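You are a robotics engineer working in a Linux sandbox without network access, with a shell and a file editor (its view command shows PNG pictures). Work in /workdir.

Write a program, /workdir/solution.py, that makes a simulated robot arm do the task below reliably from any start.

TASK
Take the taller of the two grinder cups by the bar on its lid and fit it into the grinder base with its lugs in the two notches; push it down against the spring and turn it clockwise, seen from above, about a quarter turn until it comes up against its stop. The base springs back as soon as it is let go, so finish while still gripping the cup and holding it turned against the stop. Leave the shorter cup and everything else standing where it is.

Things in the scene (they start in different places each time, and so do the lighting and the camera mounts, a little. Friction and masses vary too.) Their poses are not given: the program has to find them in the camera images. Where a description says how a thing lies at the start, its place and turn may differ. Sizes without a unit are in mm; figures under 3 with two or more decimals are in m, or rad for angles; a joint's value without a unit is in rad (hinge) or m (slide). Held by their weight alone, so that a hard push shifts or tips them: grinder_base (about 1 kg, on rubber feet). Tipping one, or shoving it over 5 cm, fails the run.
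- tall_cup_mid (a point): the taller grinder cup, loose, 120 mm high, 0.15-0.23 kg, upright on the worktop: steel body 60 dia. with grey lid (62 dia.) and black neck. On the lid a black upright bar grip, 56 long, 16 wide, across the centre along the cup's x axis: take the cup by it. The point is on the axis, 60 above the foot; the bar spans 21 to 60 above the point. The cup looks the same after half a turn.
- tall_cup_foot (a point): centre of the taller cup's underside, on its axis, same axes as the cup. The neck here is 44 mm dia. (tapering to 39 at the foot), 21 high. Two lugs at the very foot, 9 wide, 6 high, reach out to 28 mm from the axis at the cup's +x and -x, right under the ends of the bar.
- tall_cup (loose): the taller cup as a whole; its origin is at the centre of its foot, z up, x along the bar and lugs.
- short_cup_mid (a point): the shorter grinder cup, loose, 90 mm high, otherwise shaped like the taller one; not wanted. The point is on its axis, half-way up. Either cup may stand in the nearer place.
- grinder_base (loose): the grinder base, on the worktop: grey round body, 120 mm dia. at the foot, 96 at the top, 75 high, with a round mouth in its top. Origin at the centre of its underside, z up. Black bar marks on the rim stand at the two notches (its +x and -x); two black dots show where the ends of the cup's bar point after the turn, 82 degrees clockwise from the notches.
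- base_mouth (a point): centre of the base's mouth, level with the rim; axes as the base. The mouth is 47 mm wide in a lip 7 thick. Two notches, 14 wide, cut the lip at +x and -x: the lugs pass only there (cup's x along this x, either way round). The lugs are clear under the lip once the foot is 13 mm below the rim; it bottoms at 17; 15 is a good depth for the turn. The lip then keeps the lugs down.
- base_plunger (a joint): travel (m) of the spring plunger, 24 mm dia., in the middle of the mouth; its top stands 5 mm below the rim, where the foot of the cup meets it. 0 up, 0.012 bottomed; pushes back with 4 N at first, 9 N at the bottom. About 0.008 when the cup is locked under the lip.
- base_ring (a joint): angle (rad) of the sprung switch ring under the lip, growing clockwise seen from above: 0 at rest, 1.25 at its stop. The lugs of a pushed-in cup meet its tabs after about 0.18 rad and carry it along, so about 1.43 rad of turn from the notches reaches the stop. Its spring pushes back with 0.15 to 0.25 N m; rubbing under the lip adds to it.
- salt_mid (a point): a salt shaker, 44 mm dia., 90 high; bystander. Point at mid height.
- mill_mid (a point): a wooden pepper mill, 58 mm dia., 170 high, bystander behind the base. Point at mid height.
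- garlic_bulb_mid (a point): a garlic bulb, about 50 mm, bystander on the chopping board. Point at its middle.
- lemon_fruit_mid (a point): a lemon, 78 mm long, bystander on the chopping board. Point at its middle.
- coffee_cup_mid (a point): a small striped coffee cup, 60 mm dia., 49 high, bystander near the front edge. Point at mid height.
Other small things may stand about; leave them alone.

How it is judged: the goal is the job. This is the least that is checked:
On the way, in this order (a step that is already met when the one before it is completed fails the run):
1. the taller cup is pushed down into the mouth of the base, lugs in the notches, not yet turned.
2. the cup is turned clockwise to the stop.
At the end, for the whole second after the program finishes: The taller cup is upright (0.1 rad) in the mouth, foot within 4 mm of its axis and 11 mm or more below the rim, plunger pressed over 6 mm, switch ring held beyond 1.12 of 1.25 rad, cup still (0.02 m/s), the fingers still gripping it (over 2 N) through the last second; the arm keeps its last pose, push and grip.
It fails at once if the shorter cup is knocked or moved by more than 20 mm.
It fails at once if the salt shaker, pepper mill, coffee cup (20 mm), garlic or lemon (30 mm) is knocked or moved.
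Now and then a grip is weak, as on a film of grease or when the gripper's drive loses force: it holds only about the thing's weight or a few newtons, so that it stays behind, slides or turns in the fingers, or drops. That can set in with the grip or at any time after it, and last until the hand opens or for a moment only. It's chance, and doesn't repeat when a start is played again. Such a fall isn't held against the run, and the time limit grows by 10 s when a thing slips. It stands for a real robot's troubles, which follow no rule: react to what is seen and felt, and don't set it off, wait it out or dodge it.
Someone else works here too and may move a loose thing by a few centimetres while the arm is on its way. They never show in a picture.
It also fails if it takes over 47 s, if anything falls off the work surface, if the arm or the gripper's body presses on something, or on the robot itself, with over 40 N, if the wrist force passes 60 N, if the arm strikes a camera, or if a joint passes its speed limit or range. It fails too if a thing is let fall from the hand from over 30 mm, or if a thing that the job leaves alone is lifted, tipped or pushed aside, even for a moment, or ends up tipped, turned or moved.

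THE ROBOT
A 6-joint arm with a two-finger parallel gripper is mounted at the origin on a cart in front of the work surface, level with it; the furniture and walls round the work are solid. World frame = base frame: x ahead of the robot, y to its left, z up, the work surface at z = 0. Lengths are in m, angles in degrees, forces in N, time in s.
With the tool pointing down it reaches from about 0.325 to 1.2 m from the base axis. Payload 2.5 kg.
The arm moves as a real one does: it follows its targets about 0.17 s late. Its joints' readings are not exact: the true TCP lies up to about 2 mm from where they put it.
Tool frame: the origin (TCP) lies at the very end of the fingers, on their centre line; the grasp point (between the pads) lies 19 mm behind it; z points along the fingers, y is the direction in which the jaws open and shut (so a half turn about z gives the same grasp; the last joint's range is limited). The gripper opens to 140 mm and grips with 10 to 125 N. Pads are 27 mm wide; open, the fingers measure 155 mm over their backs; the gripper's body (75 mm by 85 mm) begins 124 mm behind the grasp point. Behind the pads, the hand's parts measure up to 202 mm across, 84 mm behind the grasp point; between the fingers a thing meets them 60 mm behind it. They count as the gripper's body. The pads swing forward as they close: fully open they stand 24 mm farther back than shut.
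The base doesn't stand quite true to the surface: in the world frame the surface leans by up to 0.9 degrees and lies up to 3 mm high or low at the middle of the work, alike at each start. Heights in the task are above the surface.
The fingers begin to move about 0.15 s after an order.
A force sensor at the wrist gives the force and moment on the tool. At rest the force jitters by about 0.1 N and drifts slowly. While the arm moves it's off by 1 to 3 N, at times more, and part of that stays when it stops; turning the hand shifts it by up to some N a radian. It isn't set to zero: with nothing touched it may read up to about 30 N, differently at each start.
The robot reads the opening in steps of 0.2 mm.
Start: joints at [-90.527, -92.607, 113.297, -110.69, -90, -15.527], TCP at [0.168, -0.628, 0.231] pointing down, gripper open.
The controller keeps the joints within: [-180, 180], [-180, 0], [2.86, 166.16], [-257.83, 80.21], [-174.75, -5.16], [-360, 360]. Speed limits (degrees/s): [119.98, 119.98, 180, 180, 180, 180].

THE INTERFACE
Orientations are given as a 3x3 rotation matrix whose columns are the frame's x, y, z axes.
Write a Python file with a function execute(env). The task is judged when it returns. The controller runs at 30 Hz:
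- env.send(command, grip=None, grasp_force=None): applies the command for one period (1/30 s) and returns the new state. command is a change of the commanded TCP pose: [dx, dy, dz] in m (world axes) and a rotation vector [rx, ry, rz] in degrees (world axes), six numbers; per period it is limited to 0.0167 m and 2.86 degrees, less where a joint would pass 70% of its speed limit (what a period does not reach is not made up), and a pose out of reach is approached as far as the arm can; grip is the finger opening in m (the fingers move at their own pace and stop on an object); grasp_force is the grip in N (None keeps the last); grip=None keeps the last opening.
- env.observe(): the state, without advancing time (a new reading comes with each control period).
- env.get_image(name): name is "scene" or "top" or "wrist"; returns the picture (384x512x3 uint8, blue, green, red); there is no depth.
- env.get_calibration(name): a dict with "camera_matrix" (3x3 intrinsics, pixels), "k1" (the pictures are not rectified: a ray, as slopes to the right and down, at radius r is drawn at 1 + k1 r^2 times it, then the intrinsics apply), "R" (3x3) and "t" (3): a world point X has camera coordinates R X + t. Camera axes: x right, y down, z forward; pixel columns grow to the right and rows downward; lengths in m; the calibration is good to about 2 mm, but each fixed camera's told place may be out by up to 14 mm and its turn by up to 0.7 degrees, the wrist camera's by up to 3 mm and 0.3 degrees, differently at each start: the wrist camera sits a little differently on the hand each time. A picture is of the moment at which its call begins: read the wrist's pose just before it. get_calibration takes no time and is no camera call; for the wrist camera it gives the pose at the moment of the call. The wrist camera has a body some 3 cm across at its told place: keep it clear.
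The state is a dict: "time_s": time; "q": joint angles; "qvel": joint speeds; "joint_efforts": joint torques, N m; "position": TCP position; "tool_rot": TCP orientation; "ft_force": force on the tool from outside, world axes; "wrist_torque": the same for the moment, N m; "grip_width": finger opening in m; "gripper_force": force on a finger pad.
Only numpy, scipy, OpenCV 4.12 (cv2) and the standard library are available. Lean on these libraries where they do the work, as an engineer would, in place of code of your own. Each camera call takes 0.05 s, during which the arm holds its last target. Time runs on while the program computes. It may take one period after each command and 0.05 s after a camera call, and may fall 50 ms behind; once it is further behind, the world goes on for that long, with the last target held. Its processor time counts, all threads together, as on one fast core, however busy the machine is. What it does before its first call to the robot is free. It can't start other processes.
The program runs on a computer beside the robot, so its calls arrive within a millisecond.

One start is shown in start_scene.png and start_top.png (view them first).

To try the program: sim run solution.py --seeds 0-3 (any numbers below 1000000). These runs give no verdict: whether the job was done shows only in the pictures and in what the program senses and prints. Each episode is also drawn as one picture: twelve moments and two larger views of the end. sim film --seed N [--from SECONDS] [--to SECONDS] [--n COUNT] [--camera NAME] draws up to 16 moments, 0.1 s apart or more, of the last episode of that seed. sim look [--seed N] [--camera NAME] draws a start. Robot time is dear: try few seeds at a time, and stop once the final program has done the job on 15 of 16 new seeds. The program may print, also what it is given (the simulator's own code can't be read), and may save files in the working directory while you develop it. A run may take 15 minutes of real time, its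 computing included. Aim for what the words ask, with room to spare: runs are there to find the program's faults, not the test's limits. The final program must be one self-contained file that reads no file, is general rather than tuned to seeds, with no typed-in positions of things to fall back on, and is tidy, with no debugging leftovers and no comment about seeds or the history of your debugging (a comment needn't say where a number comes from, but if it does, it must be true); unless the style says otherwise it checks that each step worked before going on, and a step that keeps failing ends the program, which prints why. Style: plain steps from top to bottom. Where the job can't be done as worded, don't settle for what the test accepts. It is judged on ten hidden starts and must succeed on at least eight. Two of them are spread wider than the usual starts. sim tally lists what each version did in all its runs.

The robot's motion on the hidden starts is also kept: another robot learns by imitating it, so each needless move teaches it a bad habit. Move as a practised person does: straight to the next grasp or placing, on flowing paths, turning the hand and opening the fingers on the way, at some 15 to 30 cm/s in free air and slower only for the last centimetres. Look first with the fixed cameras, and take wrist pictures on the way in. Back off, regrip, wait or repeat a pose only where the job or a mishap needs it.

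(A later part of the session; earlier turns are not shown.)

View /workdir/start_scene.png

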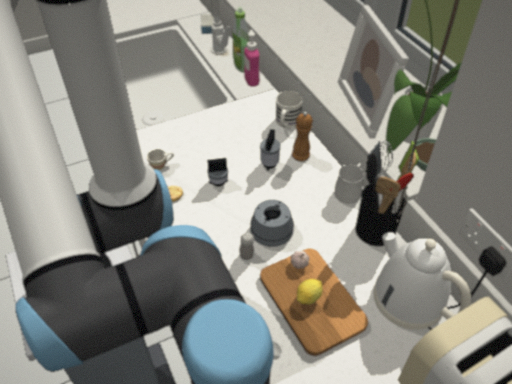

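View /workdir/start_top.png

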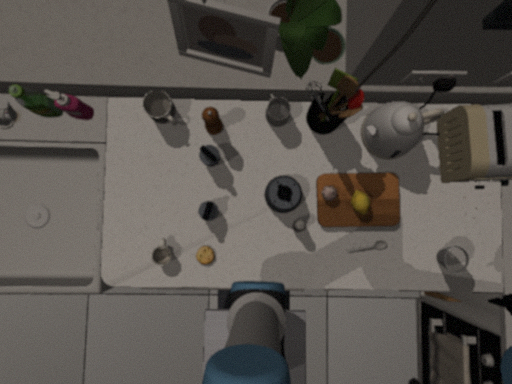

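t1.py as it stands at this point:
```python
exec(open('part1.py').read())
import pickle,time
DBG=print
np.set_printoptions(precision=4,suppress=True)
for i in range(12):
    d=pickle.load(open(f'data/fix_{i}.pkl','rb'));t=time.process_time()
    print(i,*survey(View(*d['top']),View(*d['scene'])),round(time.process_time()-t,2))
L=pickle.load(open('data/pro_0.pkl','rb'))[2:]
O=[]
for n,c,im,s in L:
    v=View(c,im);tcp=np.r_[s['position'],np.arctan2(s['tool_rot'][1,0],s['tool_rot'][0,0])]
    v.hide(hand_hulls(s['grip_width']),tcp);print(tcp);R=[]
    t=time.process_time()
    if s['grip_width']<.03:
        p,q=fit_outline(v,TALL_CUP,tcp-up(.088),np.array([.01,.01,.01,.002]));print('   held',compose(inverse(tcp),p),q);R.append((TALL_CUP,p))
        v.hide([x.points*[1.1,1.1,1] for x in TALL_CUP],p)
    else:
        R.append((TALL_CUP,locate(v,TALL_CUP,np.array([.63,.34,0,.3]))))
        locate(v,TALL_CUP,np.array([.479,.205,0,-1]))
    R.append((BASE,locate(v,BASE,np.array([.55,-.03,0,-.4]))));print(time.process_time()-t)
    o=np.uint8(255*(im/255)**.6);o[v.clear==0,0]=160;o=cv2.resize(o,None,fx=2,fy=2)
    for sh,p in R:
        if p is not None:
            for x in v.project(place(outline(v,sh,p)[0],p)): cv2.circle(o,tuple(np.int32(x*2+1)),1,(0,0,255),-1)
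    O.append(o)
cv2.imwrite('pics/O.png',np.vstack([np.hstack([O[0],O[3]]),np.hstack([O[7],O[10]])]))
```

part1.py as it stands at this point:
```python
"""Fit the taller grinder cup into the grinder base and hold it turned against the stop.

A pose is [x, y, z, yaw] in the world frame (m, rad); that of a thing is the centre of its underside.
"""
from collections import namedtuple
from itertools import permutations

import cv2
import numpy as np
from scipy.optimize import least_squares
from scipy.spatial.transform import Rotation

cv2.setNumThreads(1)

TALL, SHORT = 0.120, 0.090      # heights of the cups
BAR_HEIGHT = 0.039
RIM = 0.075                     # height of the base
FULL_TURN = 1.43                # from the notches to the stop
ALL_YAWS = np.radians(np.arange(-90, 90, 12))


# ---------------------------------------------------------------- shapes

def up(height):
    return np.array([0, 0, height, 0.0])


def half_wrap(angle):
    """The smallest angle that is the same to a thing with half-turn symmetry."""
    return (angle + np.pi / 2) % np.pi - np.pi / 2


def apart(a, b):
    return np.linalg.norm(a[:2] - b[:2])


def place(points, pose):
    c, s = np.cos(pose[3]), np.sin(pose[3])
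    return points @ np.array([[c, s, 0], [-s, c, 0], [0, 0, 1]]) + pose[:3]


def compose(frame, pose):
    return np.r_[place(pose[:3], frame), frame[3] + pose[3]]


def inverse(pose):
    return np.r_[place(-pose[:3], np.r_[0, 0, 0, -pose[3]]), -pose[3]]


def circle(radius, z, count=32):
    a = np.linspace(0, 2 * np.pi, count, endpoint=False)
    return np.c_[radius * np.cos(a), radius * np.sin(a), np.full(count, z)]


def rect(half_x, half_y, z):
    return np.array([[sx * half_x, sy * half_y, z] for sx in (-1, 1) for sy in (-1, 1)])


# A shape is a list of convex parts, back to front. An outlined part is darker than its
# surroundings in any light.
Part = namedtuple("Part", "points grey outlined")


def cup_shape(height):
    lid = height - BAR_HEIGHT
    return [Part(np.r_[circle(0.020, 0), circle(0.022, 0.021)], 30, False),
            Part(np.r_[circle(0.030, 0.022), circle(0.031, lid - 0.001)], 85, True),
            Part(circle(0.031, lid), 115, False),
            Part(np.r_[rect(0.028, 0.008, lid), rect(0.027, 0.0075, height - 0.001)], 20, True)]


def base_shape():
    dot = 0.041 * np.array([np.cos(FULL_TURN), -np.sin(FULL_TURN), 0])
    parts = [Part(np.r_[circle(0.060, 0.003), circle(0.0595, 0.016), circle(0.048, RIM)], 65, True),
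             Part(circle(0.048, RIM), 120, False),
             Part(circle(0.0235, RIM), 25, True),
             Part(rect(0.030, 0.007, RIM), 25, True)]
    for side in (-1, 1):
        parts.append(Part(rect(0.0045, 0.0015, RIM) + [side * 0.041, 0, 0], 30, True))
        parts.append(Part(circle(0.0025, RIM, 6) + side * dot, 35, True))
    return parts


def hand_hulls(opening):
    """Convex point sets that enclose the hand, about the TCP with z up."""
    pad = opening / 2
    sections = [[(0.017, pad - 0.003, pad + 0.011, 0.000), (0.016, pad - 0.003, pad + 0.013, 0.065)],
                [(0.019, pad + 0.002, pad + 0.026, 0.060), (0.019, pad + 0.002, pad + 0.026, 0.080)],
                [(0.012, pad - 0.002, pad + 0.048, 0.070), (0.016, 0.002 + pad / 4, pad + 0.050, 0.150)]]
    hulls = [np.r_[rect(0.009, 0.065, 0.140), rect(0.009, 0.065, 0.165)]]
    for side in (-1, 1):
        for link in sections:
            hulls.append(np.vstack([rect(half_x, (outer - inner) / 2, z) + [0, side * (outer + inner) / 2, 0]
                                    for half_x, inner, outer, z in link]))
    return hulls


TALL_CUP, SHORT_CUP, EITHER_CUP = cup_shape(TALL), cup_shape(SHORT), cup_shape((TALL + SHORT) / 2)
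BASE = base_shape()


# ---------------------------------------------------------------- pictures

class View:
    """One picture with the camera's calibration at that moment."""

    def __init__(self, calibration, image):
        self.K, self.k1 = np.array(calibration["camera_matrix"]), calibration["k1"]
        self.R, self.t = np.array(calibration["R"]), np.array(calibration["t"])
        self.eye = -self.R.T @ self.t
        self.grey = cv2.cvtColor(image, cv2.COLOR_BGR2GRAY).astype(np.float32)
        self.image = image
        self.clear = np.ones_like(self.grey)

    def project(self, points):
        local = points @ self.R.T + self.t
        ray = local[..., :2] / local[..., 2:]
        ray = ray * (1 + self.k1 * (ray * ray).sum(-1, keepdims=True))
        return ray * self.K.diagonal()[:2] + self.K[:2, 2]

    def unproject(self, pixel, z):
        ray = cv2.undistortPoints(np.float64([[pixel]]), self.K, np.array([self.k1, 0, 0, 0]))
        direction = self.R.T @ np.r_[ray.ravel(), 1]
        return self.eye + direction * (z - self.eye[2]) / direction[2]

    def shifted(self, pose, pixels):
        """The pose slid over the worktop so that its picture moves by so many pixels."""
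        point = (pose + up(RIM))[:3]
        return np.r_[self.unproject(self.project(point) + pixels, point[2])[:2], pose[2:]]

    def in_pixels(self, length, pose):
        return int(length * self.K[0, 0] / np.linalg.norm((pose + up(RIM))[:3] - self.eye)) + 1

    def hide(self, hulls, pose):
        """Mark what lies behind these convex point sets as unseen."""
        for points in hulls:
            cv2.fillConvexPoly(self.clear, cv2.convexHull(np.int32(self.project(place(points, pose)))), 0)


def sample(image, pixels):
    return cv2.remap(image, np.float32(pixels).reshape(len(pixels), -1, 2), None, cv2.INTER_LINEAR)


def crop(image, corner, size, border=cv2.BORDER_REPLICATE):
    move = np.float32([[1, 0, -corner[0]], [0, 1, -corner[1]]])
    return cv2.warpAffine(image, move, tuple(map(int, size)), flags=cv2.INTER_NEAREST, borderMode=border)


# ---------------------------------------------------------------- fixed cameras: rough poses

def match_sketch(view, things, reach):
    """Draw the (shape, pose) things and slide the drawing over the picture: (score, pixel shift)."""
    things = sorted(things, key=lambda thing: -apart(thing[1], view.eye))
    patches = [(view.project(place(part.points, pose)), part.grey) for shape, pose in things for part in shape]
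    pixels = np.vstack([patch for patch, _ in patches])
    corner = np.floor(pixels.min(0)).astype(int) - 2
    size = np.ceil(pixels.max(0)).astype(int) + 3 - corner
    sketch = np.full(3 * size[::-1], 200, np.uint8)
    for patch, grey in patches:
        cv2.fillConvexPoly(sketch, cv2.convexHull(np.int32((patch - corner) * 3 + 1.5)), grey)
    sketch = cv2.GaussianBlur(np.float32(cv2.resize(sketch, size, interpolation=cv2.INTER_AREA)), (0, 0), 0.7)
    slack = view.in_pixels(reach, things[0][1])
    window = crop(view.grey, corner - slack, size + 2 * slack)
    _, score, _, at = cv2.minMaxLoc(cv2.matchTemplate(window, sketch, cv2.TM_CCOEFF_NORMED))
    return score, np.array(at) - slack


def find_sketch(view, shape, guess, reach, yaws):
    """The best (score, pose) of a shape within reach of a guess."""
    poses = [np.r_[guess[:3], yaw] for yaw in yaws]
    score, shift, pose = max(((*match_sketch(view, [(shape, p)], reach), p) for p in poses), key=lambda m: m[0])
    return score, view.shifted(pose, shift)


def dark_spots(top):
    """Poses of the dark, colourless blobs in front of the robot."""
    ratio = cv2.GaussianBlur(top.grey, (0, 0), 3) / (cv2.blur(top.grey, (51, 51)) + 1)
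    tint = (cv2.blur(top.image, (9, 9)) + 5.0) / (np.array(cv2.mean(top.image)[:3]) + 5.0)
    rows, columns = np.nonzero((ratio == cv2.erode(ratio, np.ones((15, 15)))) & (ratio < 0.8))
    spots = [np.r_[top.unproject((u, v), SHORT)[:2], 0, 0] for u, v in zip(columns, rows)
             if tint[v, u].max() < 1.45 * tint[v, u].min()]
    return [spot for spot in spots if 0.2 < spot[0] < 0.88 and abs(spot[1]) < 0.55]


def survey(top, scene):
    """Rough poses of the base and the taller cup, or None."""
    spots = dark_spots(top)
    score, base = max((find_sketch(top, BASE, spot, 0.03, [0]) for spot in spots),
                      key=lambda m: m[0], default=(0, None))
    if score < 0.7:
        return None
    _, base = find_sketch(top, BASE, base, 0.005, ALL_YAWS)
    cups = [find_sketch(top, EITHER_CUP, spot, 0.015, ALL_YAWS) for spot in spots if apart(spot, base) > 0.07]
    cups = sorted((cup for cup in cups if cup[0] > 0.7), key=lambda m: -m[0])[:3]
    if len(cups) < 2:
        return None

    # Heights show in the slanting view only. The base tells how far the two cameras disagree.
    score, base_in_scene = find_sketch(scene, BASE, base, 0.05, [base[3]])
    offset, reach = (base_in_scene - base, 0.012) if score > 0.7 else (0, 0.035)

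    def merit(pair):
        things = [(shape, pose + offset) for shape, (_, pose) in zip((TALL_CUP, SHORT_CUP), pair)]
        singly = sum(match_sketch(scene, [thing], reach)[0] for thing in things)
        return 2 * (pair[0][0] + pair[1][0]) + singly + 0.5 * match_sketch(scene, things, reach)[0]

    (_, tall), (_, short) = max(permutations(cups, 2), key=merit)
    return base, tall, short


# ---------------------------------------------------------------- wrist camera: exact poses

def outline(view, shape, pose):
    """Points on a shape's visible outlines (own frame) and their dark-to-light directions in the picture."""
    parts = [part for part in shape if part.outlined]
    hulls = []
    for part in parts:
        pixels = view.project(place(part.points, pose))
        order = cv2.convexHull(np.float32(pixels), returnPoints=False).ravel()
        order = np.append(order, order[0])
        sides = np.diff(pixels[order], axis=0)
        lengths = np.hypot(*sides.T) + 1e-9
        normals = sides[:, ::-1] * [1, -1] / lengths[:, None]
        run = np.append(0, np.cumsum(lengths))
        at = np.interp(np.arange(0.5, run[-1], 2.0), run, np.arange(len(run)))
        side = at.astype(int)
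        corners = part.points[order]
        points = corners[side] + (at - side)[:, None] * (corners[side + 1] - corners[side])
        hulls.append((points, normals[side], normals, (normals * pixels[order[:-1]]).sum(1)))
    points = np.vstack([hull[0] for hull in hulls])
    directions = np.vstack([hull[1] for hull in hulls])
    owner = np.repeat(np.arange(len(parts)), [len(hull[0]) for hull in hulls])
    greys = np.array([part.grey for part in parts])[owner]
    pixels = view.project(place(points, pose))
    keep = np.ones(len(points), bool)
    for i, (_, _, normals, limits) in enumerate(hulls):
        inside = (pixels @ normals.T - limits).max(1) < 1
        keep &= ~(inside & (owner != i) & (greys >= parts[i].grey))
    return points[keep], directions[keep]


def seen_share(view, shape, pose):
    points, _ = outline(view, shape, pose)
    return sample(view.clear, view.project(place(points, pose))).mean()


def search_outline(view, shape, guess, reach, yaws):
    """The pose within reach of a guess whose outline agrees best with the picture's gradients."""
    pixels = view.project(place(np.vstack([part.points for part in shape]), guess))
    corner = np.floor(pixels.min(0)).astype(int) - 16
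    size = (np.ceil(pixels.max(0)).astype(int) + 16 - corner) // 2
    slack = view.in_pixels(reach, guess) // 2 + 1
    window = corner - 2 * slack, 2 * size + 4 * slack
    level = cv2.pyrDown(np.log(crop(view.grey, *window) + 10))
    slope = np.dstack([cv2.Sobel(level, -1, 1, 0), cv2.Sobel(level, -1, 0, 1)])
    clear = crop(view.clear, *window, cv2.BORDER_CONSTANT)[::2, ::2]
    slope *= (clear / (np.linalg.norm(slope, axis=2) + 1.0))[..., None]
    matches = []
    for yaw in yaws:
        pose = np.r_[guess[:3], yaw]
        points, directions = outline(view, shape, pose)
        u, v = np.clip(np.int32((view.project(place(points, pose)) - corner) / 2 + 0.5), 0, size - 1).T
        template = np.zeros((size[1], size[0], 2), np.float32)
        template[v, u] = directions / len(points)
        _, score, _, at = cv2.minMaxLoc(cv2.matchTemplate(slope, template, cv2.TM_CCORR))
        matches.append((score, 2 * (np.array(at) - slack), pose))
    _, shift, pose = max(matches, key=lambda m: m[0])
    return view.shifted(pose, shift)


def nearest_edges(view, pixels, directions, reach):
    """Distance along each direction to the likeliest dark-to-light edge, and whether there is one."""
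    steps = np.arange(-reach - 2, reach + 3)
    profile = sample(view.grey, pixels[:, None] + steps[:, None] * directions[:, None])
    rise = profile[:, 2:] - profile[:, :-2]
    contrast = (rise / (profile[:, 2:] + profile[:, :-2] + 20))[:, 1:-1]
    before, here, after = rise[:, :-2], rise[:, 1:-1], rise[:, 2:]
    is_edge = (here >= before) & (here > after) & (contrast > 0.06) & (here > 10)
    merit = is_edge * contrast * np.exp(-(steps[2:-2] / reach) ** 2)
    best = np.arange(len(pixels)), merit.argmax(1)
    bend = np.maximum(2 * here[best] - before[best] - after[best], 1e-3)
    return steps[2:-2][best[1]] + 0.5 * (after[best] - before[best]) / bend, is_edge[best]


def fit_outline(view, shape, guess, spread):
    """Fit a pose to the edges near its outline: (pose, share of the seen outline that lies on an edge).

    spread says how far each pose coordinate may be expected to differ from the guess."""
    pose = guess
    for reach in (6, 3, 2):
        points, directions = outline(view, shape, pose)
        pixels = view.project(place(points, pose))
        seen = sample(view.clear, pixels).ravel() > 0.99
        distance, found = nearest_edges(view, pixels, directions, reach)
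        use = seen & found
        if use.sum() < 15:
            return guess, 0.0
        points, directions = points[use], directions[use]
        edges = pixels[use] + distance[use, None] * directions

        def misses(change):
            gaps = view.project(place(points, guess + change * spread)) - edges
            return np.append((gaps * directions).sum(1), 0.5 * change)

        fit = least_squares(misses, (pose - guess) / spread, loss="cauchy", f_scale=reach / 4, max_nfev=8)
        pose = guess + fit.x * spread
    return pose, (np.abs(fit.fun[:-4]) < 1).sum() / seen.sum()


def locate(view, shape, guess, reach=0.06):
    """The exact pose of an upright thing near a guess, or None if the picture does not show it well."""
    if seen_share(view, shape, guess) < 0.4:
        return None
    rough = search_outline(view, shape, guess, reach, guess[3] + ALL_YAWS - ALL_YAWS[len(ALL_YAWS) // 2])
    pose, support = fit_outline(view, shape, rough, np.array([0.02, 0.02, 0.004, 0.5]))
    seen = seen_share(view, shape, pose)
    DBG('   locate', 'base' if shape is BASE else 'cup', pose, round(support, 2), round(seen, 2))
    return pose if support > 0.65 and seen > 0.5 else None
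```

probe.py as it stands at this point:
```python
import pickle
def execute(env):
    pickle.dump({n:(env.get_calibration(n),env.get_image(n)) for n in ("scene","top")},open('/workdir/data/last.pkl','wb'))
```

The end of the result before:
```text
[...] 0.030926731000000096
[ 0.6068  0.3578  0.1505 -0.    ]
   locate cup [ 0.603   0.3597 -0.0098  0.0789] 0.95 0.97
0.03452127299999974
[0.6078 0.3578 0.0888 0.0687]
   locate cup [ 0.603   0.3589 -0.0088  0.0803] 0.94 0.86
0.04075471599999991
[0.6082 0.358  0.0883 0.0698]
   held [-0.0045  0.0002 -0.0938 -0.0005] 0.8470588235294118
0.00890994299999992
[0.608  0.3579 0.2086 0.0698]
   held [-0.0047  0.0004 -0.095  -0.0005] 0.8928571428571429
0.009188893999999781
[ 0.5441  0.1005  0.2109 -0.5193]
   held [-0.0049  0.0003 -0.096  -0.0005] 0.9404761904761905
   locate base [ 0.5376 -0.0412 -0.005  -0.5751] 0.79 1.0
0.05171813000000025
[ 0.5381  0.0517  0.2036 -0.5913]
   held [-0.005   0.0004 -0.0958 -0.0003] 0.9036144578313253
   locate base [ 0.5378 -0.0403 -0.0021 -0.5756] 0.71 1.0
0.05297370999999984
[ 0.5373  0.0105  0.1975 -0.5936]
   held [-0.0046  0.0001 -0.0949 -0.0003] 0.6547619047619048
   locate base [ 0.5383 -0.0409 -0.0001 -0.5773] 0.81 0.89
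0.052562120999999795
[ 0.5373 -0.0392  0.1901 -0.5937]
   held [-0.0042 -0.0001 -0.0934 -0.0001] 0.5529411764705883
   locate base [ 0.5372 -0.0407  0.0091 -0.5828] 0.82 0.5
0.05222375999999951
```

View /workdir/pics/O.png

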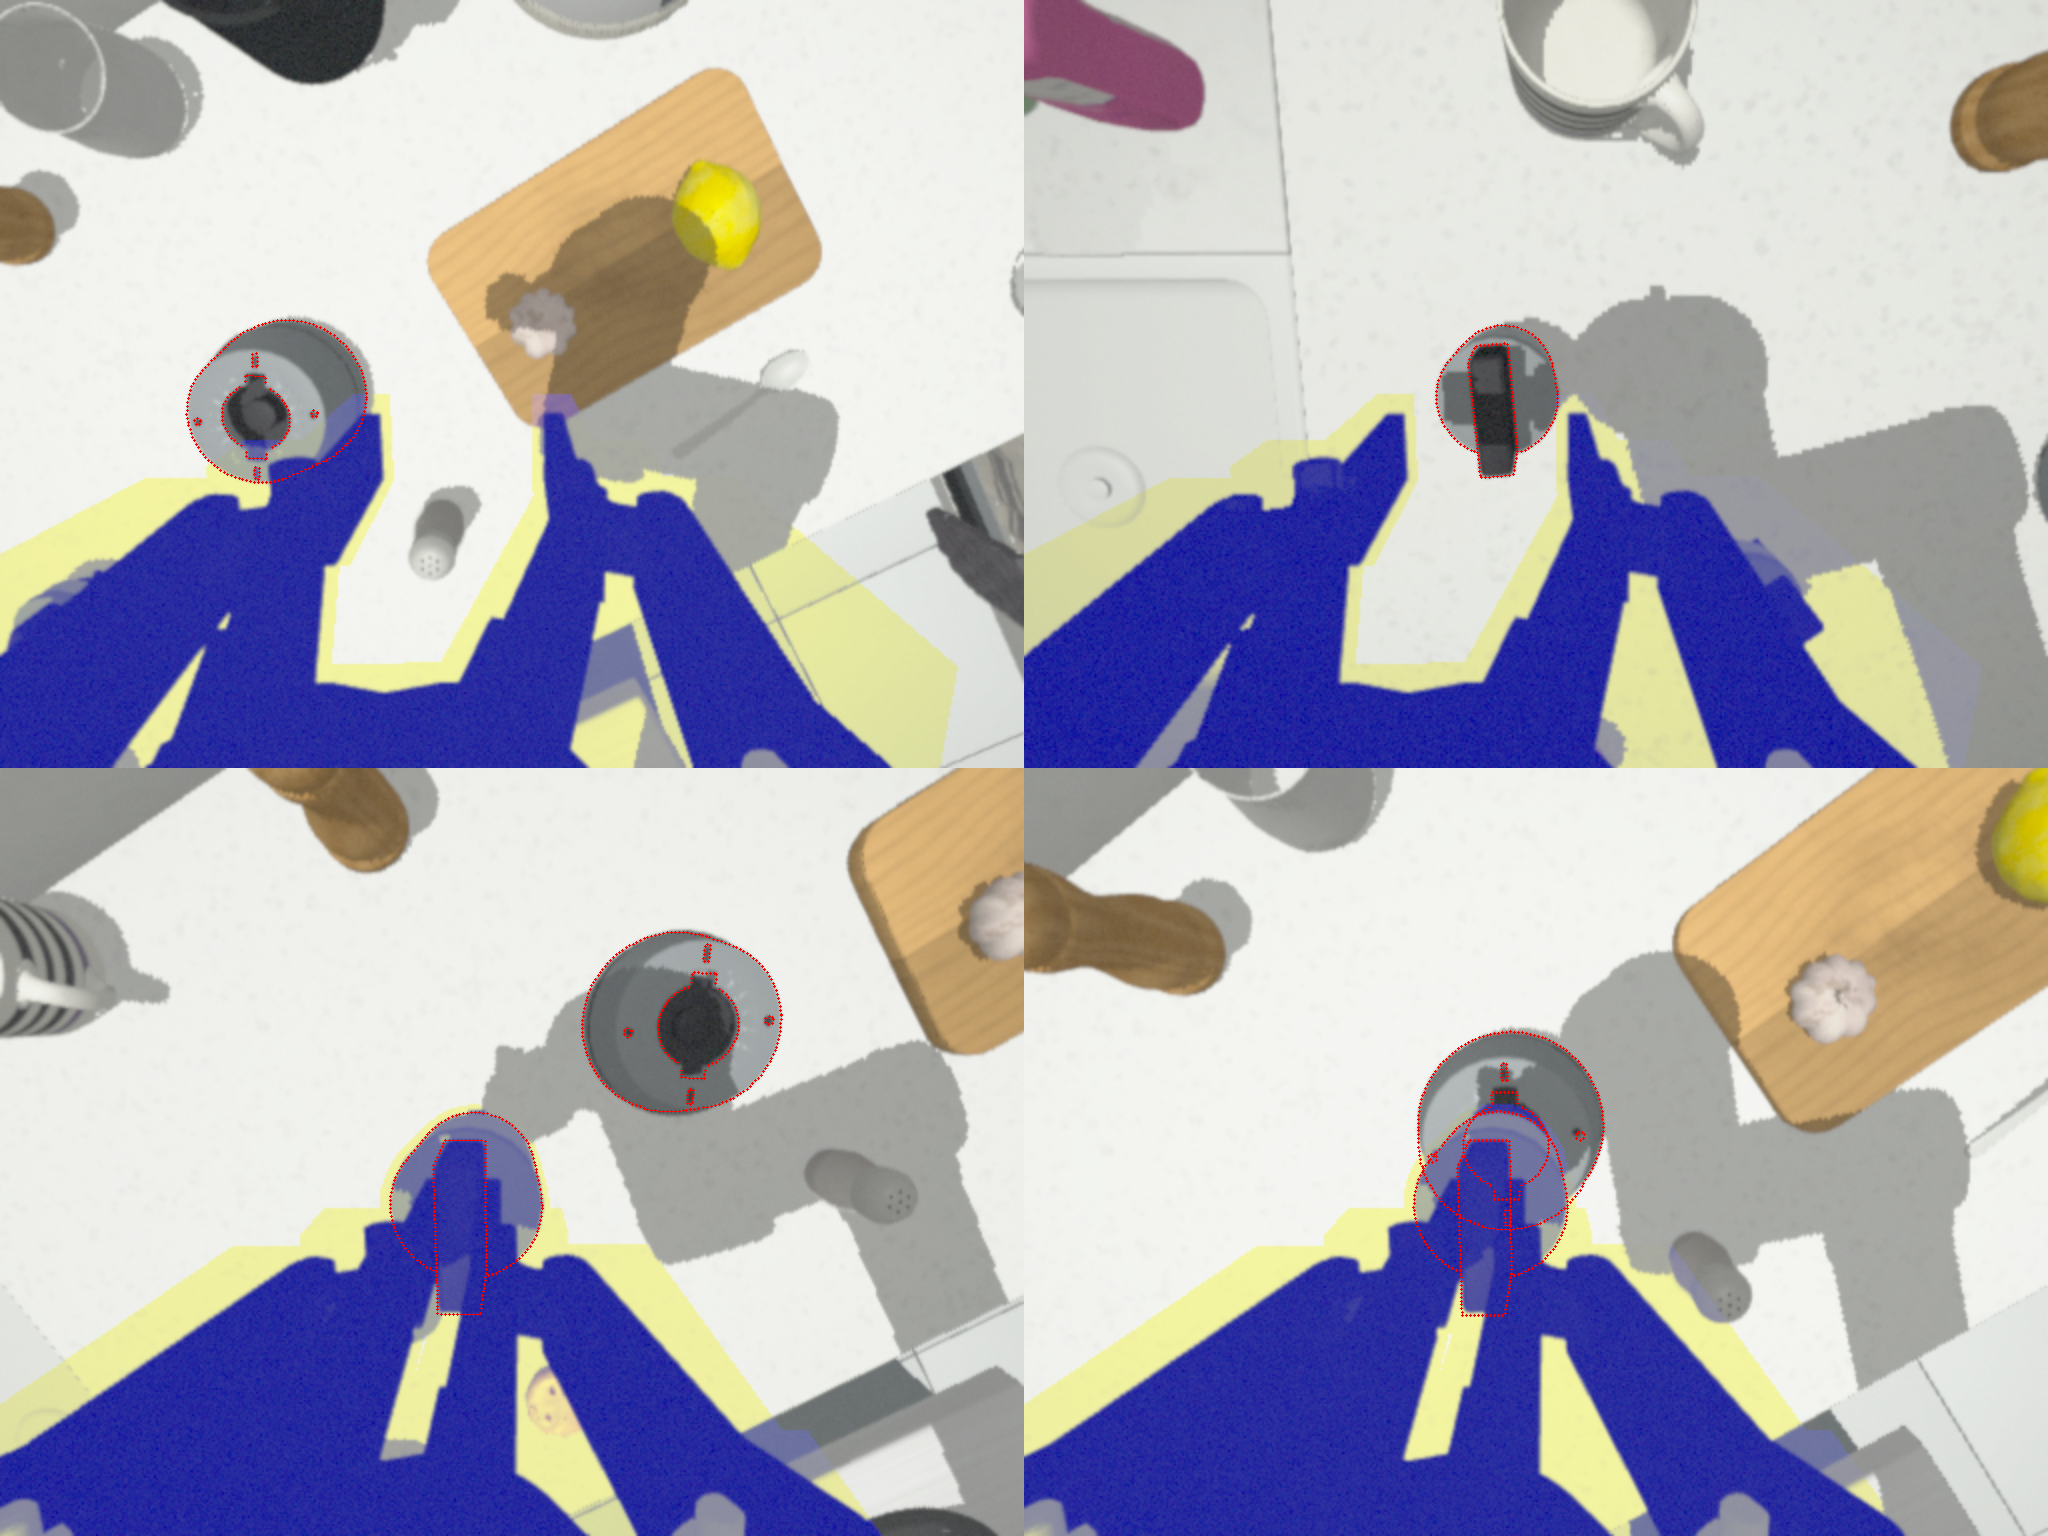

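```bash
cd /workdir; python3 - <<'E'
s=open('part1.py').read()
s=s.replace("circle(0.030, 0.022), circle(0.031, lid - 0.001)","circle(0.030, 0.025), circle(0.0306, lid - 0.001)")
s=s.replace("rect(0.028, 0.008, lid), rect(0.027, 0.0075, height - 0.001)","rect(0.0275, 0.0076, lid), rect(0.0262, 0.0076, height - 0.001)")
s=s.replace("circle(0.060, 0.003), circle(0.0595, 0.016)","circle(0.0595, 0.003), circle(0.059, 0.030)").replace("rect(0.030, 0.007, RIM)","rect(0.031, 0.007, RIM)")
s=s.replace("BASE = base_shape()\n","BASE = base_shape()\nMILL = [Part(np.r_[circle(0.029, 0), circle(0.022, 0.160)], 70, True)]\n")
a=s.index('def dark_spots');b=s.index('    score, base = max(')
s=s[:a]+'''def dark_spots(top):
    """Poses of the dark blobs in front of the robot: (grey ones, coloured ones)."""
    ratio = cv2.GaussianBlur(top.grey, (0, 0), 3) / (cv2.blur(top.grey, (51, 51)) + 1)
    colour, light = cv2.blur(top.image, (9, 9)), np.array(cv2.mean(top.image)[:3])
    grey, coloured = [], []
    for v, u in np.argwhere((ratio == cv2.erode(ratio, np.ones((15, 15)))) & (ratio < 0.8)):
        spot = np.r_[top.unproject((u, v), SHORT)[:2], 0, 0]
        tint = (colour[v, u] + 5.0) / (light + 5.0)
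        if 0.2 < spot[0] < 0.88 and abs(spot[1]) < 0.55:
            (grey if tint.max() < 1.45 * tint.min() else coloured).append(spot)
    return grey, coloured


def best_sketch(view, shape, spots):
    return max((find_sketch(view, shape, spot, 0.03, [0]) for spot in spots), key=lambda m: m[0], default=(0, None))


def survey(top, scene):
    """Rough poses of the base, the taller cup, the shorter cup and the pepper mill, or None."""
    spots, coloured = dark_spots(top)
    _, mill = best_sketch(top, MILL, coloured)
    score, base = best_sketch(top, BASE, spots)
'''+s[s.index('    if score < 0.7:'):]
s=s.replace("return base, tall, short","return base, tall, short, mill")
open('part1.py','w').write(s)
E
python3 t1.py | cut -c1-170
cat > part2.py <<'E'


# ---------------------------------------------------------------- the arm

DT = 1 / 30
SPEED, ACCELERATION = 0.28, 0.7
TURN_RATE, TURN_ACCELERATION = 1.3, 4.0
OPENING, GRIP_FORCE = 0.060, 60
GRASP_HEIGHT = 0.089            # of the fingertips above the cup's foot
TRAVEL_HEIGHT = 0.220           # of the empty hand
CARRY_HEIGHT = 0.115            # of the cup's foot


class Mishap(Exception):
    """A step did not work."""


def skirt(here, goal, centre, radius):
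    """The goal, swung about here as far as needed for the way there to keep out of a circle."""
    radius = min(radius, apart(goal, centre))
    way, inward = complex(*(goal - here)[:2]), complex(*(centre - here)[:2])
    angle, needed = np.angle(way / inward), np.arcsin(min(1, radius / abs(inward)))
    if abs(angle) >= needed or abs(way) <= abs(inward) * np.cos(angle):
        return goal
    way *= np.exp(1j * (np.copysign(needed, angle) - angle))
    return np.r_[here[:2] + [way.real, way.imag], goal[2:]]


def ramp(velocity, error, speed, acceleration):
    """The next velocity of a motion that closes an error within a speed and an acceleration."""
    distance = np.linalg.norm(error) + 1e-9
    change = error / distance * min(speed, np.sqrt(1.5 * acceleration * distance), 12 * distance) - velocity
    return velocity + change * min(1, acceleration * DT / (np.linalg.norm(change) + 1e-9))


class Arm:
    """The arm with its tool pointing down."""

    def __init__(self, env):
        self.env = env
        self.state = env.observe()
        rotation = self.state["tool_rot"]
        self.target = np.r_[self.state["position"], np.arctan2(rotation[1][0], rotation[0][0])]
        self.velocity = np.zeros(4)
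        self.opening = OPENING
        self.looked_at = 0.0

    @property
    def time(self):
        return self.state["time_s"]

    @property
    def pose(self):
        rotation = self.state["tool_rot"]
        yaw = np.arctan2(rotation[1][0], rotation[0][0])
        return np.r_[self.state["position"], self.target[3] + half_wrap(yaw - self.target[3])]

    @property
    def load(self):
        """Force on the tool and moment about the vertical."""
        return np.r_[self.state["ft_force"], self.state["wrist_torque"][2]]

    def shift(self, change):
        self.target = self.target + change
        self.state = self.env.send([*change[:3], 0, 0, np.degrees(change[3])], self.opening, GRIP_FORCE)

    def step(self, goal, climb=0.2, turn_rate=TURN_RATE):
        """Move for one period towards a goal, which may change from call to call."""
        error = skirt(self.target, goal, np.zeros(4), 0.40) - self.target
        self.velocity = np.r_[ramp(self.velocity[:2], error[:2], SPEED, ACCELERATION),
                              ramp(self.velocity[2], error[2], climb, ACCELERATION),
                              ramp(self.velocity[3], error[3], turn_rate, TURN_ACCELERATION)]
        self.shift(self.velocity * DT)

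    def near(self, goal, distance):
        return np.linalg.norm((goal - self.target) * [1, 1, 1, 0.05]) < distance

    def stop_descent(self):
        """Take back the way that the arm still lags behind its target."""
        self.velocity[:] = 0
        self.shift(up(np.clip(self.pose[2] - self.target[2], 0, 0.012)))

    def view(self, camera):
        return View(self.env.get_calibration(camera), self.env.get_image(camera))

    def look(self):
        """A wrist picture with the hand masked out, and the hand's pose in it."""
        self.state = self.env.observe()
        self.looked_at = self.time
        view = self.view("wrist")
        view.hide(hand_hulls(self.state["grip_width"]), self.pose)
        return view, self.pose

    def look_due(self, interval=0.35):
        return self.time - self.looked_at > interval


def facing(pose, yaw):
    return np.r_[pose[:3], yaw + half_wrap(pose[3] - yaw)]


def execute(env):
    arm = Arm(env)
    base, cup, short, mill = survey(arm.view("top"), arm.view("scene"))
    DBG(base, cup, short, mill)
    heading = np.arctan2(*(base - cup)[1::-1])
    base = facing(base, heading)
    cup = facing(cup, base[3])
    seen = False
    while not arm.near(cup + up(GRASP_HEIGHT), 0.002):
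        d = apart(arm.target, cup)
        if d < 0.2 and arm.look_due():
            view, _ = arm.look()
            found = locate(view, TALL_CUP, cup)
            seen = found is not None
            if seen:
                cup = facing(found, cup[3])
        aligned = seen and d < 0.012 and abs(cup[3] - arm.target[3]) < 0.15
        h = GRASP_HEIGHT if aligned else TALL + 0.025 if d < 0.07 else TRAVEL_HEIGHT
        arm.step(cup + up(h), 0.15, np.clip(abs(cup[3] - arm.target[3]) * SPEED / max(d - 0.15, 0.01), 0.1, TURN_RATE))
    arm.opening = 0
    while arm.state["gripper_force"] < 0.7 * GRIP_FORCE:
        arm.step(cup + up(GRASP_HEIGHT))
    held = compose(inverse(arm.pose), cup) * [1, 0, 1, 0]
    DBG('gripped', arm.time, held)
    while arm.target[2] + held[2] < 0.07:
        arm.step(cup + up(GRASP_HEIGHT + CARRY_HEIGHT))
    while True:
        foot = compose(arm.target, held)
        if arm.look_due():
            view, hand = arm.look()
            p, q = fit_outline(view, TALL_CUP, compose(hand, held), np.array([.003, .003, .002, .002]))
            DBG('   held', compose(inverse(hand), p), q)
            if q > .7: held[:2] = compose(inverse(hand), p)[:2]
            view.hide([part.points * [1.1, 1.1, 1] for part in TALL_CUP], p)
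            found = locate(view, BASE, base)
            if found is not None:
                base = facing(found, base[3])
        aligned = apart(foot, base) < .01 and abs(foot[3] - base[3]) < .1
        goal = compose(base + up(RIM + .006 if aligned else CARRY_HEIGHT), inverse(held))
        arm.step(skirt(arm.target, goal, mill, .1), .08 if aligned else .2)
        if aligned and arm.near(goal, .002): break
    DBG('press', arm.time)
    L = []
    while compose(arm.pose, held)[2] > base[2] + RIM + .005:
        arm.step(goal - up(.04), .015); L.append(arm.load)
    zero = np.mean(L[-4:], 0)
    while (arm.load - zero)[2] < 13 and not arm.near(goal - up(.04), .003):
        arm.step(goal - up(.04), .015)
        DBG(round(arm.time, 2), round(1000 * (base[2] + RIM - compose(arm.pose, held)[2]), 1), arm.load - zero)
    arm.stop_descent()
    foot = compose(arm.target, held) + up(.0015)
    if base[2] + RIM - foot[2] < .009: return
    while (arm.load - zero)[3] < .5 and foot[3] - arm.target[3] < 1.6:
        arm.step(np.r_[compose(np.r_[foot[:3], arm.target[3]], inverse(held))[:3], foot[3] - 1.7], .03, .9 if foot[3] - arm.target[3] < 1.25 else .15)
        DBG(round(arm.time, 2), round(foot[3] - arm.pose[3], 3), round(foot[3] - arm.target[3], 3), arm.load - zero, arm.state['grip_width'], round(arm.state['gripper_force']))
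    for i in range(20):
        arm.shift(np.zeros(4))
        if i % 3 == 0: DBG(round(arm.time, 2), round(foot[3] - arm.pose[3], 3), arm.load - zero, arm.state['grip_width'])
    arm.look()
E
cat > devtail.py <<'E'

import pickle as _pk
np.set_printoptions(precision=4,suppress=True,linewidth=200)
DBG=print
class _Env:
    def __init__(s,e): s.e=e; s.f=open('/workdir/data/last.pkl','wb',buffering=0)
    def observe(s): return s.e.observe()
    def get_calibration(s,n): return s.e.get_calibration(n)
    def get_image(s,n):
        st=s.e.observe();c=s.e.get_calibration(n);i=s.e.get_image(n);s.f.write(_pk.dumps((n,c,i,st)));return i
    def send(s,c,g=None,f=None):
        st=s.e.send(c,g,f);s.f.write(_pk.dumps(('send',c,g,st)));return st
_ex=execute
def execute(env): _ex(_Env(env))
E
cat > go.sh <<'E'
cat part1.py part2.py devtail.py $EXTRA > dev.py
for s in "$@"; do sim run dev.py --seeds $s | grep -v '^1 run'; cp data/last.pkl data/run_${s}_$(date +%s).pkl; mv data/last.pkl data/run_$s.pkl; done
E
sh go.sh 1
```

```text
0 [ 0.5434 -0.041   0.     -0.5236] [0.6155 0.3587 0.     0.1047] [ 0.4789  0.2078  0.     -0.9425] [0.7567 0.0688 0.     0.    ] 0.26
1 [0.4924 0.1431 0.     0.5236] [0.6024 0.2    0.     0.3142] [0.3857 0.2235 0.     0.3142] [0.7166 0.1158 0.     0.    ] 0.24
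2 [ 0.6454 -0.0267  0.     -0.5236] [ 0.6285  0.3351  0.     -1.1519] [ 0.4542  0.1879  0.     -0.9425] [0.6933 0.1307 0.     0.    ] 0.21
3 [ 0.5017 -0.0798  0.      0.1047] [0.6952 0.1716 0.     0.9425] [0.4272 0.2093 0.     0.3142] [0.7157 0.0627 0.     0.    ] 0.27
4 [ 0.6291  0.046   0.     -0.5236] [0.6563 0.227  0.     0.733 ] [ 0.4408  0.1836  0.     -0.3142] [0.7413 0.1098 0.     0.    ] 0.25
5 [ 0.5396  0.0923  0.     -0.3142] [0.4126 0.267  0.     0.9425] [ 0.6014  0.2798  0.     -0.3142] [0.7439 0.1061 0.     0.    ] 0.28
6 [ 0.6408  0.0409  0.     -0.1047] [ 0.5609  0.1715  0.     -1.5708] [0.6193 0.2487 0.     0.5236] [0.7436 0.5244 0.     0.    ] 0.23
7 [ 0.478   0.0732  0.     -0.3142] [0.6381 0.2585 0.     1.1519] [ 0.4124  0.1812  0.     -0.3142] [0.6939 0.1213 0.     0.    ] 0.24
8 [0.6574 0.095  0.     0.3142] [0.5175 0.2741 0.     0.3142] [ 0.5995  0.1984  0.     -0.3142] [ 0.6137 -0.058   0.      0.    ] 0.23
9 [ 0.5355 -0.0813  0.      0.3142] [ 0.3803  0.3417  0.     -1.5708] [ 0.6155  0.1941  0.     -0.5236] [0.7326 0.1047 0.     0.    ] 0.21
10 [ 0.631   0.018   0.     -0.5236] [ 0.5155  0.2138  0.     -0.3142] [ 0.4252  0.2009  0.     -0.5236] [0.7232 0.1486 0.     0.    ] 0.23
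11 [ 0.4009 -0.0998  0.     -0.5236] [0.3388 0.3214 0.     0.9425] [0.6027 0.2652 0.     0.3142] [0.6838 0.0508 0.     0.    ] 0.22
[ 0.4992 -0.201   0.26   -0.5018]
   locate base [ 0.5374 -0.0384 -0.0039 -0.5745] 0.95 0.66
0.04284335700000019
[0.6156 0.2084 0.2401 0.2589]
   locate cup [ 0.6034  0.3594 -0.005   0.0766] 0.93 1.0
   locate cup [ 0.4626  0.2129 -0.0414 -0.8872] 0.74 1.0
   locate base [ 0.5364 -0.0445 -0.0078 -0.5889] 0.96 0.45
0.0990992679999998
[0.6058 0.3527 0.2004 0.0037]
   locate cup [ 0.6042  0.3596 -0.0046  0.077 ] 0.96 1.0
0.0326828619999997
[ 0.6068  0.3578  0.1505 -0.    ]
   locate cup [ 0.6039  0.3592 -0.0059  0.0798] 0.96 0.97
0.035454943000000405
[0.6078 0.3578 0.0888 0.0687]
   locate cup [ 0.604   0.3585 -0.0057  0.0804] 0.95 0.87
0.04182435600000023
[0.6082 0.358  0.0883 0.0698]
   held [-0.0037  0.     -0.0916 -0.0009] 0.8674698795180723
0.010003735000000624
[0.608  0.3579 0.2086 0.0698]
   held [-0.0039  0.0001 -0.0929 -0.0009] 0.9047619047619048
0.009858733999999814
[ 0.5441  0.1005  0.2109 -0.5193]
   held [-0.0041  0.0001 -0.0941 -0.0014] 0.927710843373494
   locate base [ 0.5378 -0.0407 -0.0037 -0.5754] 0.92 1.0
0.05254459000000011
[ 0.5381  0.0517  0.2036 -0.5913]
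   held [-0.0042  0.0002 -0.0937 -0.001 ] 0.927710843373494
   locate base [ 0.538  -0.0403 -0.0018 -0.5755] 0.87 1.0
0.05361119099999989
[ 0.5373  0.0105  0.1975 -0.5936]
   held [-0.0037 -0.0002 -0.0924 -0.0005] 0.6626506024096386
   locate base [ 0.5379 -0.0408 -0.0014 -0.5762] 0.91 0.89
0.05344107099999995
[ 0.5373 -0.0392  0.1901 -0.5937]
   held [-0.0032 -0.0004 -0.091  -0.0005] 0.5764705882352941
   locate base [ 0.5375 -0.0409  0.0003 -0.5751] 0.93 0.52
0.052481850000000385
seed 1: ran (15.09 s, 0.17 s of it while the program computed)
  peaks (forces smoothed over 0.04 s; joint_speed as a share of its limit): {'wrist_N': 22.12, 'joint_speed': 0.37}
  printed:
    [0.4924 0.1431 0.     0.5236] [0.6024 0.2    0.     0.3142] [0.3857 0.2235 0.     0.3142] [0.7166 0.1158 0.     0.    ]
       locate cup [ 0.617   0.1812 -0.0015 -2.9115] 0.95 1.0
       locate cup [ 0.6171  0.1809 -0.0028 -2.907 ] 0.94 1.0
       locate cup [ 0.6168  0.1806 -0.0033 -2.9091] 0.93 0.93
    gripped 5.4083 [ 0.0001 -0.     -0.0894 -0.    ]
       held [-0.      0.0025 -0.0889 -0.0007] 0.9052631578947369
       locate base [ 0.5066  0.1217 -0.0034 -2.5982] 0.94 1.0
       held [-0.0001  0.0025 -0.089  -0.0008] 0.9052631578947369
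       locate base [ 0.5068  0.1222 -0.0023 -2.5995] 0.94 1.0
       held [ 0.0001  0.0026 -0.089  -0.0007] 0.7368421052631579
       locate base [ 0.507   0.1229 -0.0007 -2.5991] 0.93 0.79
       held [ 0.0003  0.0023 -0.0878 -0.0003] 0.5625
       locate base [ 0.5067  0.123  -0.0009 -2.6   ] 0.91 0.52
    press 7.3083
    7.67 -4.0 [ 0.3626 -0.3651  0.0928  0.0048]
    7.71 -3.5 [ 0.3572  0.0136  0.1549 -0.0086]
    7.74 -3.0 [ 0.2034 -0.1945  0.6646 -0.0024]
    7.78 -2.4 [ 0.2992 -0.0941  0.4527 -0.0033]
    7.81 -1.9 [0.1343 0.2391 0.4576 0.0047]
    7.84 -1.5 [-0.0238  0.3951  0.3402 -0.0009]
    7.88 -0.9 [ 0.24    0.1719 -0.0017  0.0002]
    7.91 -0.4 [ 0.1815 -0.0814  0.3156 -0.0104]
    7.94 0.1 [ 0.4254 -0.1039  0.4728  0.0008]
    7.97 0.6 [ 0.4221  0.0966  0.3264 -0.008 ]
    8.01 1.1 [ 0.0692  0.2051  0.3818 -0.0105]
    8.04 1.6 [ 0.0023  0.08   -0.0178 -0.0108]
    8.07 2.1 [-0.0968  0.2615  0.3147  0.004 ]
    8.11 2.6 [0.2116 0.1507 0.2471 0.0103]
    8.14 3.1 [ 0.3108  0.1029  0.3308 -0.0055]
    8.18 3.6 [ 0.2253  0.095   0.2354 -0.0076]
    8.21 4.1 [ 0.2234  0.397  -0.1977 -0.0043]
    8.24 4.6 [ 0.0709  0.2555 -0.0476 -0.0006]
    8.28 5.1 [-0.5479  0.1372  3.1045 -0.0099]
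    8.31 5.5 [-0.6022  0.2309  4.3291 -0.0042]
    8.34 5.9 [-0.3177 -0.2297  4.1831  0.0043]
    8.38 6.3 [-0.5122 -0.0364  4.8068 -0.0116]
    8.41 6.8 [-0.2242  0.0187  4.6929 -0.004 ]
    8.44 7.3 [-0.6321  0.1248  4.5456 -0.0083]
    8.47 7.8 [-0.391   0.1551  4.5913 -0.0057]
    8.51 8.3 [-0.4817  0.03    5.1261  0.0002]
    8.54 8.7 [-0.6548  0.3488  5.0851  0.0037]
    8.57 9.2 [-0.3728  0.1612  5.3458 -0.0131]
    8.61 9.7 [-0.6074  0.4108  5.4837 -0.0015]
    8.64 10.2 [-0.7496  0.2007  5.9298 -0.0075]
    8.68 10.7 [-0.6964  0.0973  5.7883 -0.0021]
    8.71 11.2 [-0.5927 -0.0206  6.1091  0.005 ]
    8.74 11.6 [-0.5484 -0.0074  6.2681  0.001 ]
    8.78 12.1 [-0.5007  0.1493  6.5345  0.0007]
    8.81 12.6 [-0.3912  0.1908  6.8419 -0.0039]
    8.84 13.1 [-0.5283 -0.073   7.1681  0.0065]
    8.88 13.5 [-0.7305  0.103   7.2601 -0.0055]
    8.91 14.1 [-1.0038  0.1112  7.0934 -0.0079]
    8.94 14.5 [-0.9547  0.2532  7.3391 -0.0044]
    8.97 15.0 [-0.9017  0.0969  7.5893 -0.0059]
    9.01 15.5 [-0.8612  0.2596  7.6161  0.0063]
    9.04 16.0 [-0.5094  0.1511  7.928  -0.0028]
    9.07 16.5 [-0.6837  0.1953  8.3025  0.0001]
    9.11 16.9 [-0.6202  0.1007  8.5207 -0.0131]
    9.14 17.4 [-0.4801  0.5429  8.9931 -0.0001]
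    9.18 17.9 [-0.2649  0.451   8.8755 -0.017 ]
    9.21 18.4 [-0.3545  0.4106  9.2092 -0.0003]
    9.24 18.9 [-0.2441  0.5737  8.9783 -0.0068]
    9.28 19.4 [-0.4273  0.6995  8.848  -0.0047]
    9.31 19.9 [-0.2975  0.7193  8.7002 -0.0068]
    9.34 20.3 [-0.5365  0.4452  8.7656 -0.0019]
    9.38 20.9 [-0.5403  0.2363  8.7005  0.0011]
    9.41 21.4 [-0.4023  0.8505  8.5073 -0.0065]
    9.44 21.9 [-0.4565  0.6911  8.925  -0.0057]
    9.47 22.4 [-0.3437  0.5922  8.6258 -0.0033]
    9.51 22.9 [-0.2889  0.6094  8.6046 -0.0018]
    9.54 23.4 [-0.177   0.8555  8.7365 -0.0154]
    9.57 23.9 [-0.1357  1.0466  9.0312 -0.0013]
    9.61 24.4 [-0.3414  0.8876  8.7337 -0.0035]
    9.64 24.9 [-0.263   0.5928  8.5616 -0.0134]
    9.68 25.4 [-0.9059  0.8002 15.6826 -0.0072]
    9.74 -0.0 0.004 [-4.572   1.4214 27.3118 -0.0151] 0.014427 60
    9.78 0.0 0.013 [-4.1681  0.9078 19.8025 -0.0155] 0.014427 59
    9.81 0.001 0.027 [-2.0644  0.5962 11.2988  0.0041] 0.014427 58
    9.84 0.004 0.044 [-0.618   0.4316  8.5099  0.0125] 0.014427 58
    9.88 0.009 0.067 [0.0334 0.3737 8.6354 0.0166] 0.014427 58
    9.91 0.017 0.093 [-0.0792  0.4253  8.1857  0.0135] 0.014427 58
    9.94 0.029 0.123 [-0.0031  0.2822  7.9523  0.0186] 0.014427 58
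    9.97 0.044 0.153 [-0.1068  0.33    7.8116  0.0166] 0.014427 58
    10.01 0.063 0.183 [0.2659 0.2935 8.1324 0.0281] 0.014427 58
    10.04 0.085 0.213 [ 0.9075 -0.0275  8.26    0.0178] 0.014427 58
    10.07 0.109 0.243 [0.7637 0.1215 7.9971 0.0211] 0.014427 58
    10.11 0.135 0.273 [0.3326 0.1502 8.3406 0.0041] 0.014427 58
    10.14 0.163 0.303 [ 0.7322 -0.4343  8.3657  0.022 ] 0.014427 58
    10.18 0.191 0.333 [-0.0973  1.1772  8.106   0.1727] 0.014427 58
    10.21 0.219 0.363 [-0.0286  0.0282  8.4105  0.1794] 0.014427 58
    10.24 0.248 0.393 [-0.261   0.0098  8.4341  0.1838] 0.014427 58
    10.28 0.278 0.423 [-0.3046 -0.9666  8.1483  0.1773] 0.014427 58
    10.31 0.307 0.453 [ 0.2041 -0.8939  7.9184  0.1848] 0.014427 58
    10.34 0.337 0.483 [-0.3447 -1.024   8.031   0.1835] 0.014427 58
    10.38 0.367 0.513 [-0.8517 -0.636   8.1481  0.1839] 0.014427 58
    10.41 0.397 0.543 [-1.3442 -0.9212  7.9734  0.1842] 0.014427 58
    10.44 0.427 0.573 [-1.7725 -0.8927  8.9219  0.1847] 0.014427 58
    10.47 0.457 0.603 [-1.2261 -1.2512  8.0182  0.1867] 0.014198 58
    10.51 0.487 0.633 [-1.1826 -1.8048  7.795   0.203 ] 0.014198 58
    10.54 0.517 0.663 [-2.2602 -1.569   7.5863  0.1895] 0.014198 58
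    10.57 0.547 0.693 [-2.1826 -1.085   7.6095  0.1997] 0.014198 58
    10.61 0.577 0.723 [-1.7159 -1.4967  7.8735  0.1968] 0.014198 58
    10.64 0.607 0.753 [-2.3598 -1.9954  7.8084  0.2016] 0.014198 58
    10.68 0.637 0.783 [-3.1751 -2.0548  8.4129  0.1989] 0.014198 58
    10.71 0.667 0.813 [-2.8513 -2.1198  9.0419  0.2113] 0.014198 58
    10.74 0.697 0.843 [-3.0636 -1.6406  8.1149  0.2009] 0.014198 58
    10.78 0.727 0.873 [-3.6852 -1.2171  8.3119  0.1964] 0.014198 58
    10.81 0.757 0.903 [-3.985  -1.5063  8.2763  0.2001] 0.014198 58
    10.84 0.787 0.933 [-4.1419 -1.624   8.9149  0.2027] 0.014198 58
    10.88 0.817 0.963 [-4.1208 -2.3665  8.8939  0.2043] 0.014198 58
    10.91 0.847 0.993 [-3.5419 -2.136   9.0791  0.2171] 0.014198 58
    10.94 0.877 1.023 [-3.8779 -1.8822  9.6048  0.2151] 0.014198 58
    10.97 0.907 1.053 [-3.9982 -2.942   9.4588  0.2112] 0.014198 58
    11.01 0.937 1.083 [-4.9157 -3.2025  8.672   0.2084] 0.014198 58
    11.04 0.967 1.113 [-5.4786 -3.6671  9.6814  0.2167] 0.014198 58
    11.07 0.997 1.143 [-6.0165 -3.1259 10.0605  0.2172] 0.014198 58
    11.11 1.027 1.173 [-5.7996 -3.4059  9.7284  0.2197] 0.014198 58
    11.14 1.057 1.203 [-4.2218 -2.0826  8.0286  0.2069] 0.014198 59
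    11.18 1.087 1.233 [-4.0827 -1.6843  8.085   0.221 ] 0.014198 59
    11.21 1.117 1.263 [-4.0052 -1.5004  8.3428  0.2123] 0.014198 59
    11.24 1.147 1.289 [-4.1705 -0.716   8.4918  0.2077] 0.014198 58
    11.28 1.176 1.31 [-4.0463 -0.616   8.272   0.2083] 0.014198 58
    11.31 1.205 1.327 [-4.6352 -0.0525  8.5761  0.1985] 0.014198 59
    11.34 1.233 1.339 [-4.4138  0.1143  8.4294  0.2017] 0.014198 59
    11.38 1.257 1.347 [-4.0808 -0.359   8.592   0.195 ] 0.014198 59
    11.41 1.279 1.352 [-3.9541 -0.2981  7.2711  0.2063] 0.014198 59
    11.44 1.298 1.357 [-4.5283 -0.8939  7.8033  0.1962] 0.014198 59
    11.47 1.313 1.362 [-4.2173 -0.3647  7.74    0.2046] 0.014198 59
    11.51 1.325 1.367 [-4.2446 -0.4394  7.792   0.1972] 0.014198 59
    11.54 1.335 1.372 [-4.8581 -0.268   8.3351  0.2003] 0.014198 59
    11.57 1.344 1.377 [-4.6306  0.1094  8.2166  0.2015] 0.014198 59
    11.61 1.351 1.382 [-4.8566  0.195   8.1246  0.2101] 0.014198 59
    11.64 1.358 1.387 [-4.5067 -0.0413  8.0999  0.1905] 0.014198 59
    11.68 1.365 1.392 [-4.6072 -0.0621  7.9551  0.2011] 0.014198 59
    11.71 1.37 1.397 [-4.5047  0.0132  8.0099  0.2049] 0.014198 59
    11.74 1.376 1.402 [-4.2862  0.1387  8.2824  0.1934] 0.014198 59
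    11.78 1.381 1.407 [-4.4037  0.517   8.0959  0.2073] 0.014198 59
    11.81 1.387 1.412 [-4.5105  0.5791  8.0598  0.1972] 0.014198 59
    11.84 1.392 1.417 [-4.5756  0.2983  8.5413  0.1966] 0.014198 59
    11.88 1.397 1.422 [-4.6816  0.5096  8.3706  0.1943] 0.014198 59
    11.91 1.402 1.427 [-4.5185  0.7161  8.42    0.1983] 0.014198 59
    11.94 1.407 1.432 [-4.1939  0.4133  8.1925  0.198 ] 0.014198 59
    11.97 1.412 1.437 [-4.2114  0.1055  8.2089  0.2039] 0.014198 59
    12.01 1.417 1.442 [-3.8534  0.2591  7.9515  0.1939] 0.014198 59
    12.04 1.422 1.447 [-3.9516  0.6854  7.9354  0.1935] 0.014198 59
    12.07 1.427 1.452 [-4.027   0.8827  7.6167  0.2055] 0.014198 59
    12.11 1.432 1.457 [-4.1897  0.8121  7.6696  0.1905] 0.014198 59
    12.14 1.437 1.462 [-4.1806  1.0671  7.8371  0.2072] 0.014198 59
    12.18 1.442 1.467 [-4.3996  0.9538  8.0143  0.1945] 0.014198 59
    12.21 1.447 1.472 [-4.1887  1.0584  8.2493  0.191 ] 0.014198 59
    12.24 1.452 1.477 [-4.2763  1.0976  8.2021  0.1997] 0.014198 59
    12.28 1.457 1.482 [-4.173   1.1494  7.7925  0.193 ] 0.014198 59
    12.31 1.462 1.487 [-4.0215  1.0529  7.9006  0.2062] 0.014198 59
    12.34 1.467 1.492 [-3.853   0.8148  7.7957  0.1916] 0.014198 59
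    12.38 1.472 1.497 [-4.1803  0.8477  7.7731  0.1899] 0.014198 59
    12.41 1.477 1.502 [-4.2582  0.9792  8.1871  0.2037] 0.014198 59
    12.44 1.482 1.507 [-3.9525  0.9848  8.0225  0.1992] 0.014198 59
    12.47 1.487 1.512 [-4.2948  1.1695  7.8864  0.2176] 0.014198 59
    12.51 1.492 1.517 [-3.6383  1.5233  8.0161  0.2145] 0.014198 59
    12.54 1.497 1.522 [-3.1849  1.5083  7.4006  0.2174] 0.014198 59
    12.57 1.502 1.527 [-2.5262  1.6325  7.0951  0.2168] 0.014198 59
    12.61 1.507 1.532 [-2.3741  1.8019  6.6938  0.2323] 0.014198 59
    12.64 1.512 1.537 [-2.0932  1.7556  6.5867  0.2294] 0.014198 59
    12.68 1.517 1.542 [-1.8754  1.9665  6.7168  0.226 ] 0.014198 59
    12.71 1.522 1.547 [-1.8467  1.5099  6.7992  0.2328] 0.014198 59
    12.74 1.527 1.552 [-1.8472  1.4998  6.5126  0.2355] 0.014198 59
    12.78 1.532 1.557 [-1.5864  1.7274  6.2692  0.2302] 0.014198 59
    12.81 1.537 1.562 [-1.4     2.0129  5.84    0.2379] 0.014198 59
    12.84 1.542 1.567 [-0.9941  2.0757  5.8869  0.2368] 0.014198 59
    12.88 1.547 1.572 [-0.8771  2.0033  5.5817  0.2326] 0.014198 59
    12.91 1.552 1.577 [-0.6391  2.0517  5.6091  0.2327] 0.014198 59
    12.94 1.557 1.582 [-0.5666  2.2314  5.6908  0.2225] 0.014198 59
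    12.97 1.562 1.587 [-0.6155  2.0774  5.7263  0.2278] 0.014198 59
    13.01 1.567 1.592 [-0.7928  1.6758  5.7059  0.2223] 0.014198 59
    13.04 1.572 1.597 [-0.8525  2.1152  5.6874  0.2299] 0.014198 59
    13.07 1.577 1.602 [-0.7553  2.3701  5.7575  0.2361] 0.014198 59
    13.11 1.582 [-0.761   2.4618  5.8978  0.2366] 0.014198
    13.21 1.594 [-0.5514  2.1576  5.8888  0.2221] 0.014198
    13.31 1.599 [-0.4024  2.287   5.5768  0.238 ] 0.014198
    13.41 1.601 [-0.5701  2.0867  5.481   0.2351] 0.014198
    13.51 1.601 [-0.576   2.2309  5.6513  0.2273] 0.014198
    13.61 1.601 [-0.4366  2.1794  5.5617  0.2306] 0.014198
    13.71 1.601 [-0.5305  2.1506  5.5391  0.2361] 0.014198
seed 1 drawn, picture: /workdir/pics/film_17_1.png
```

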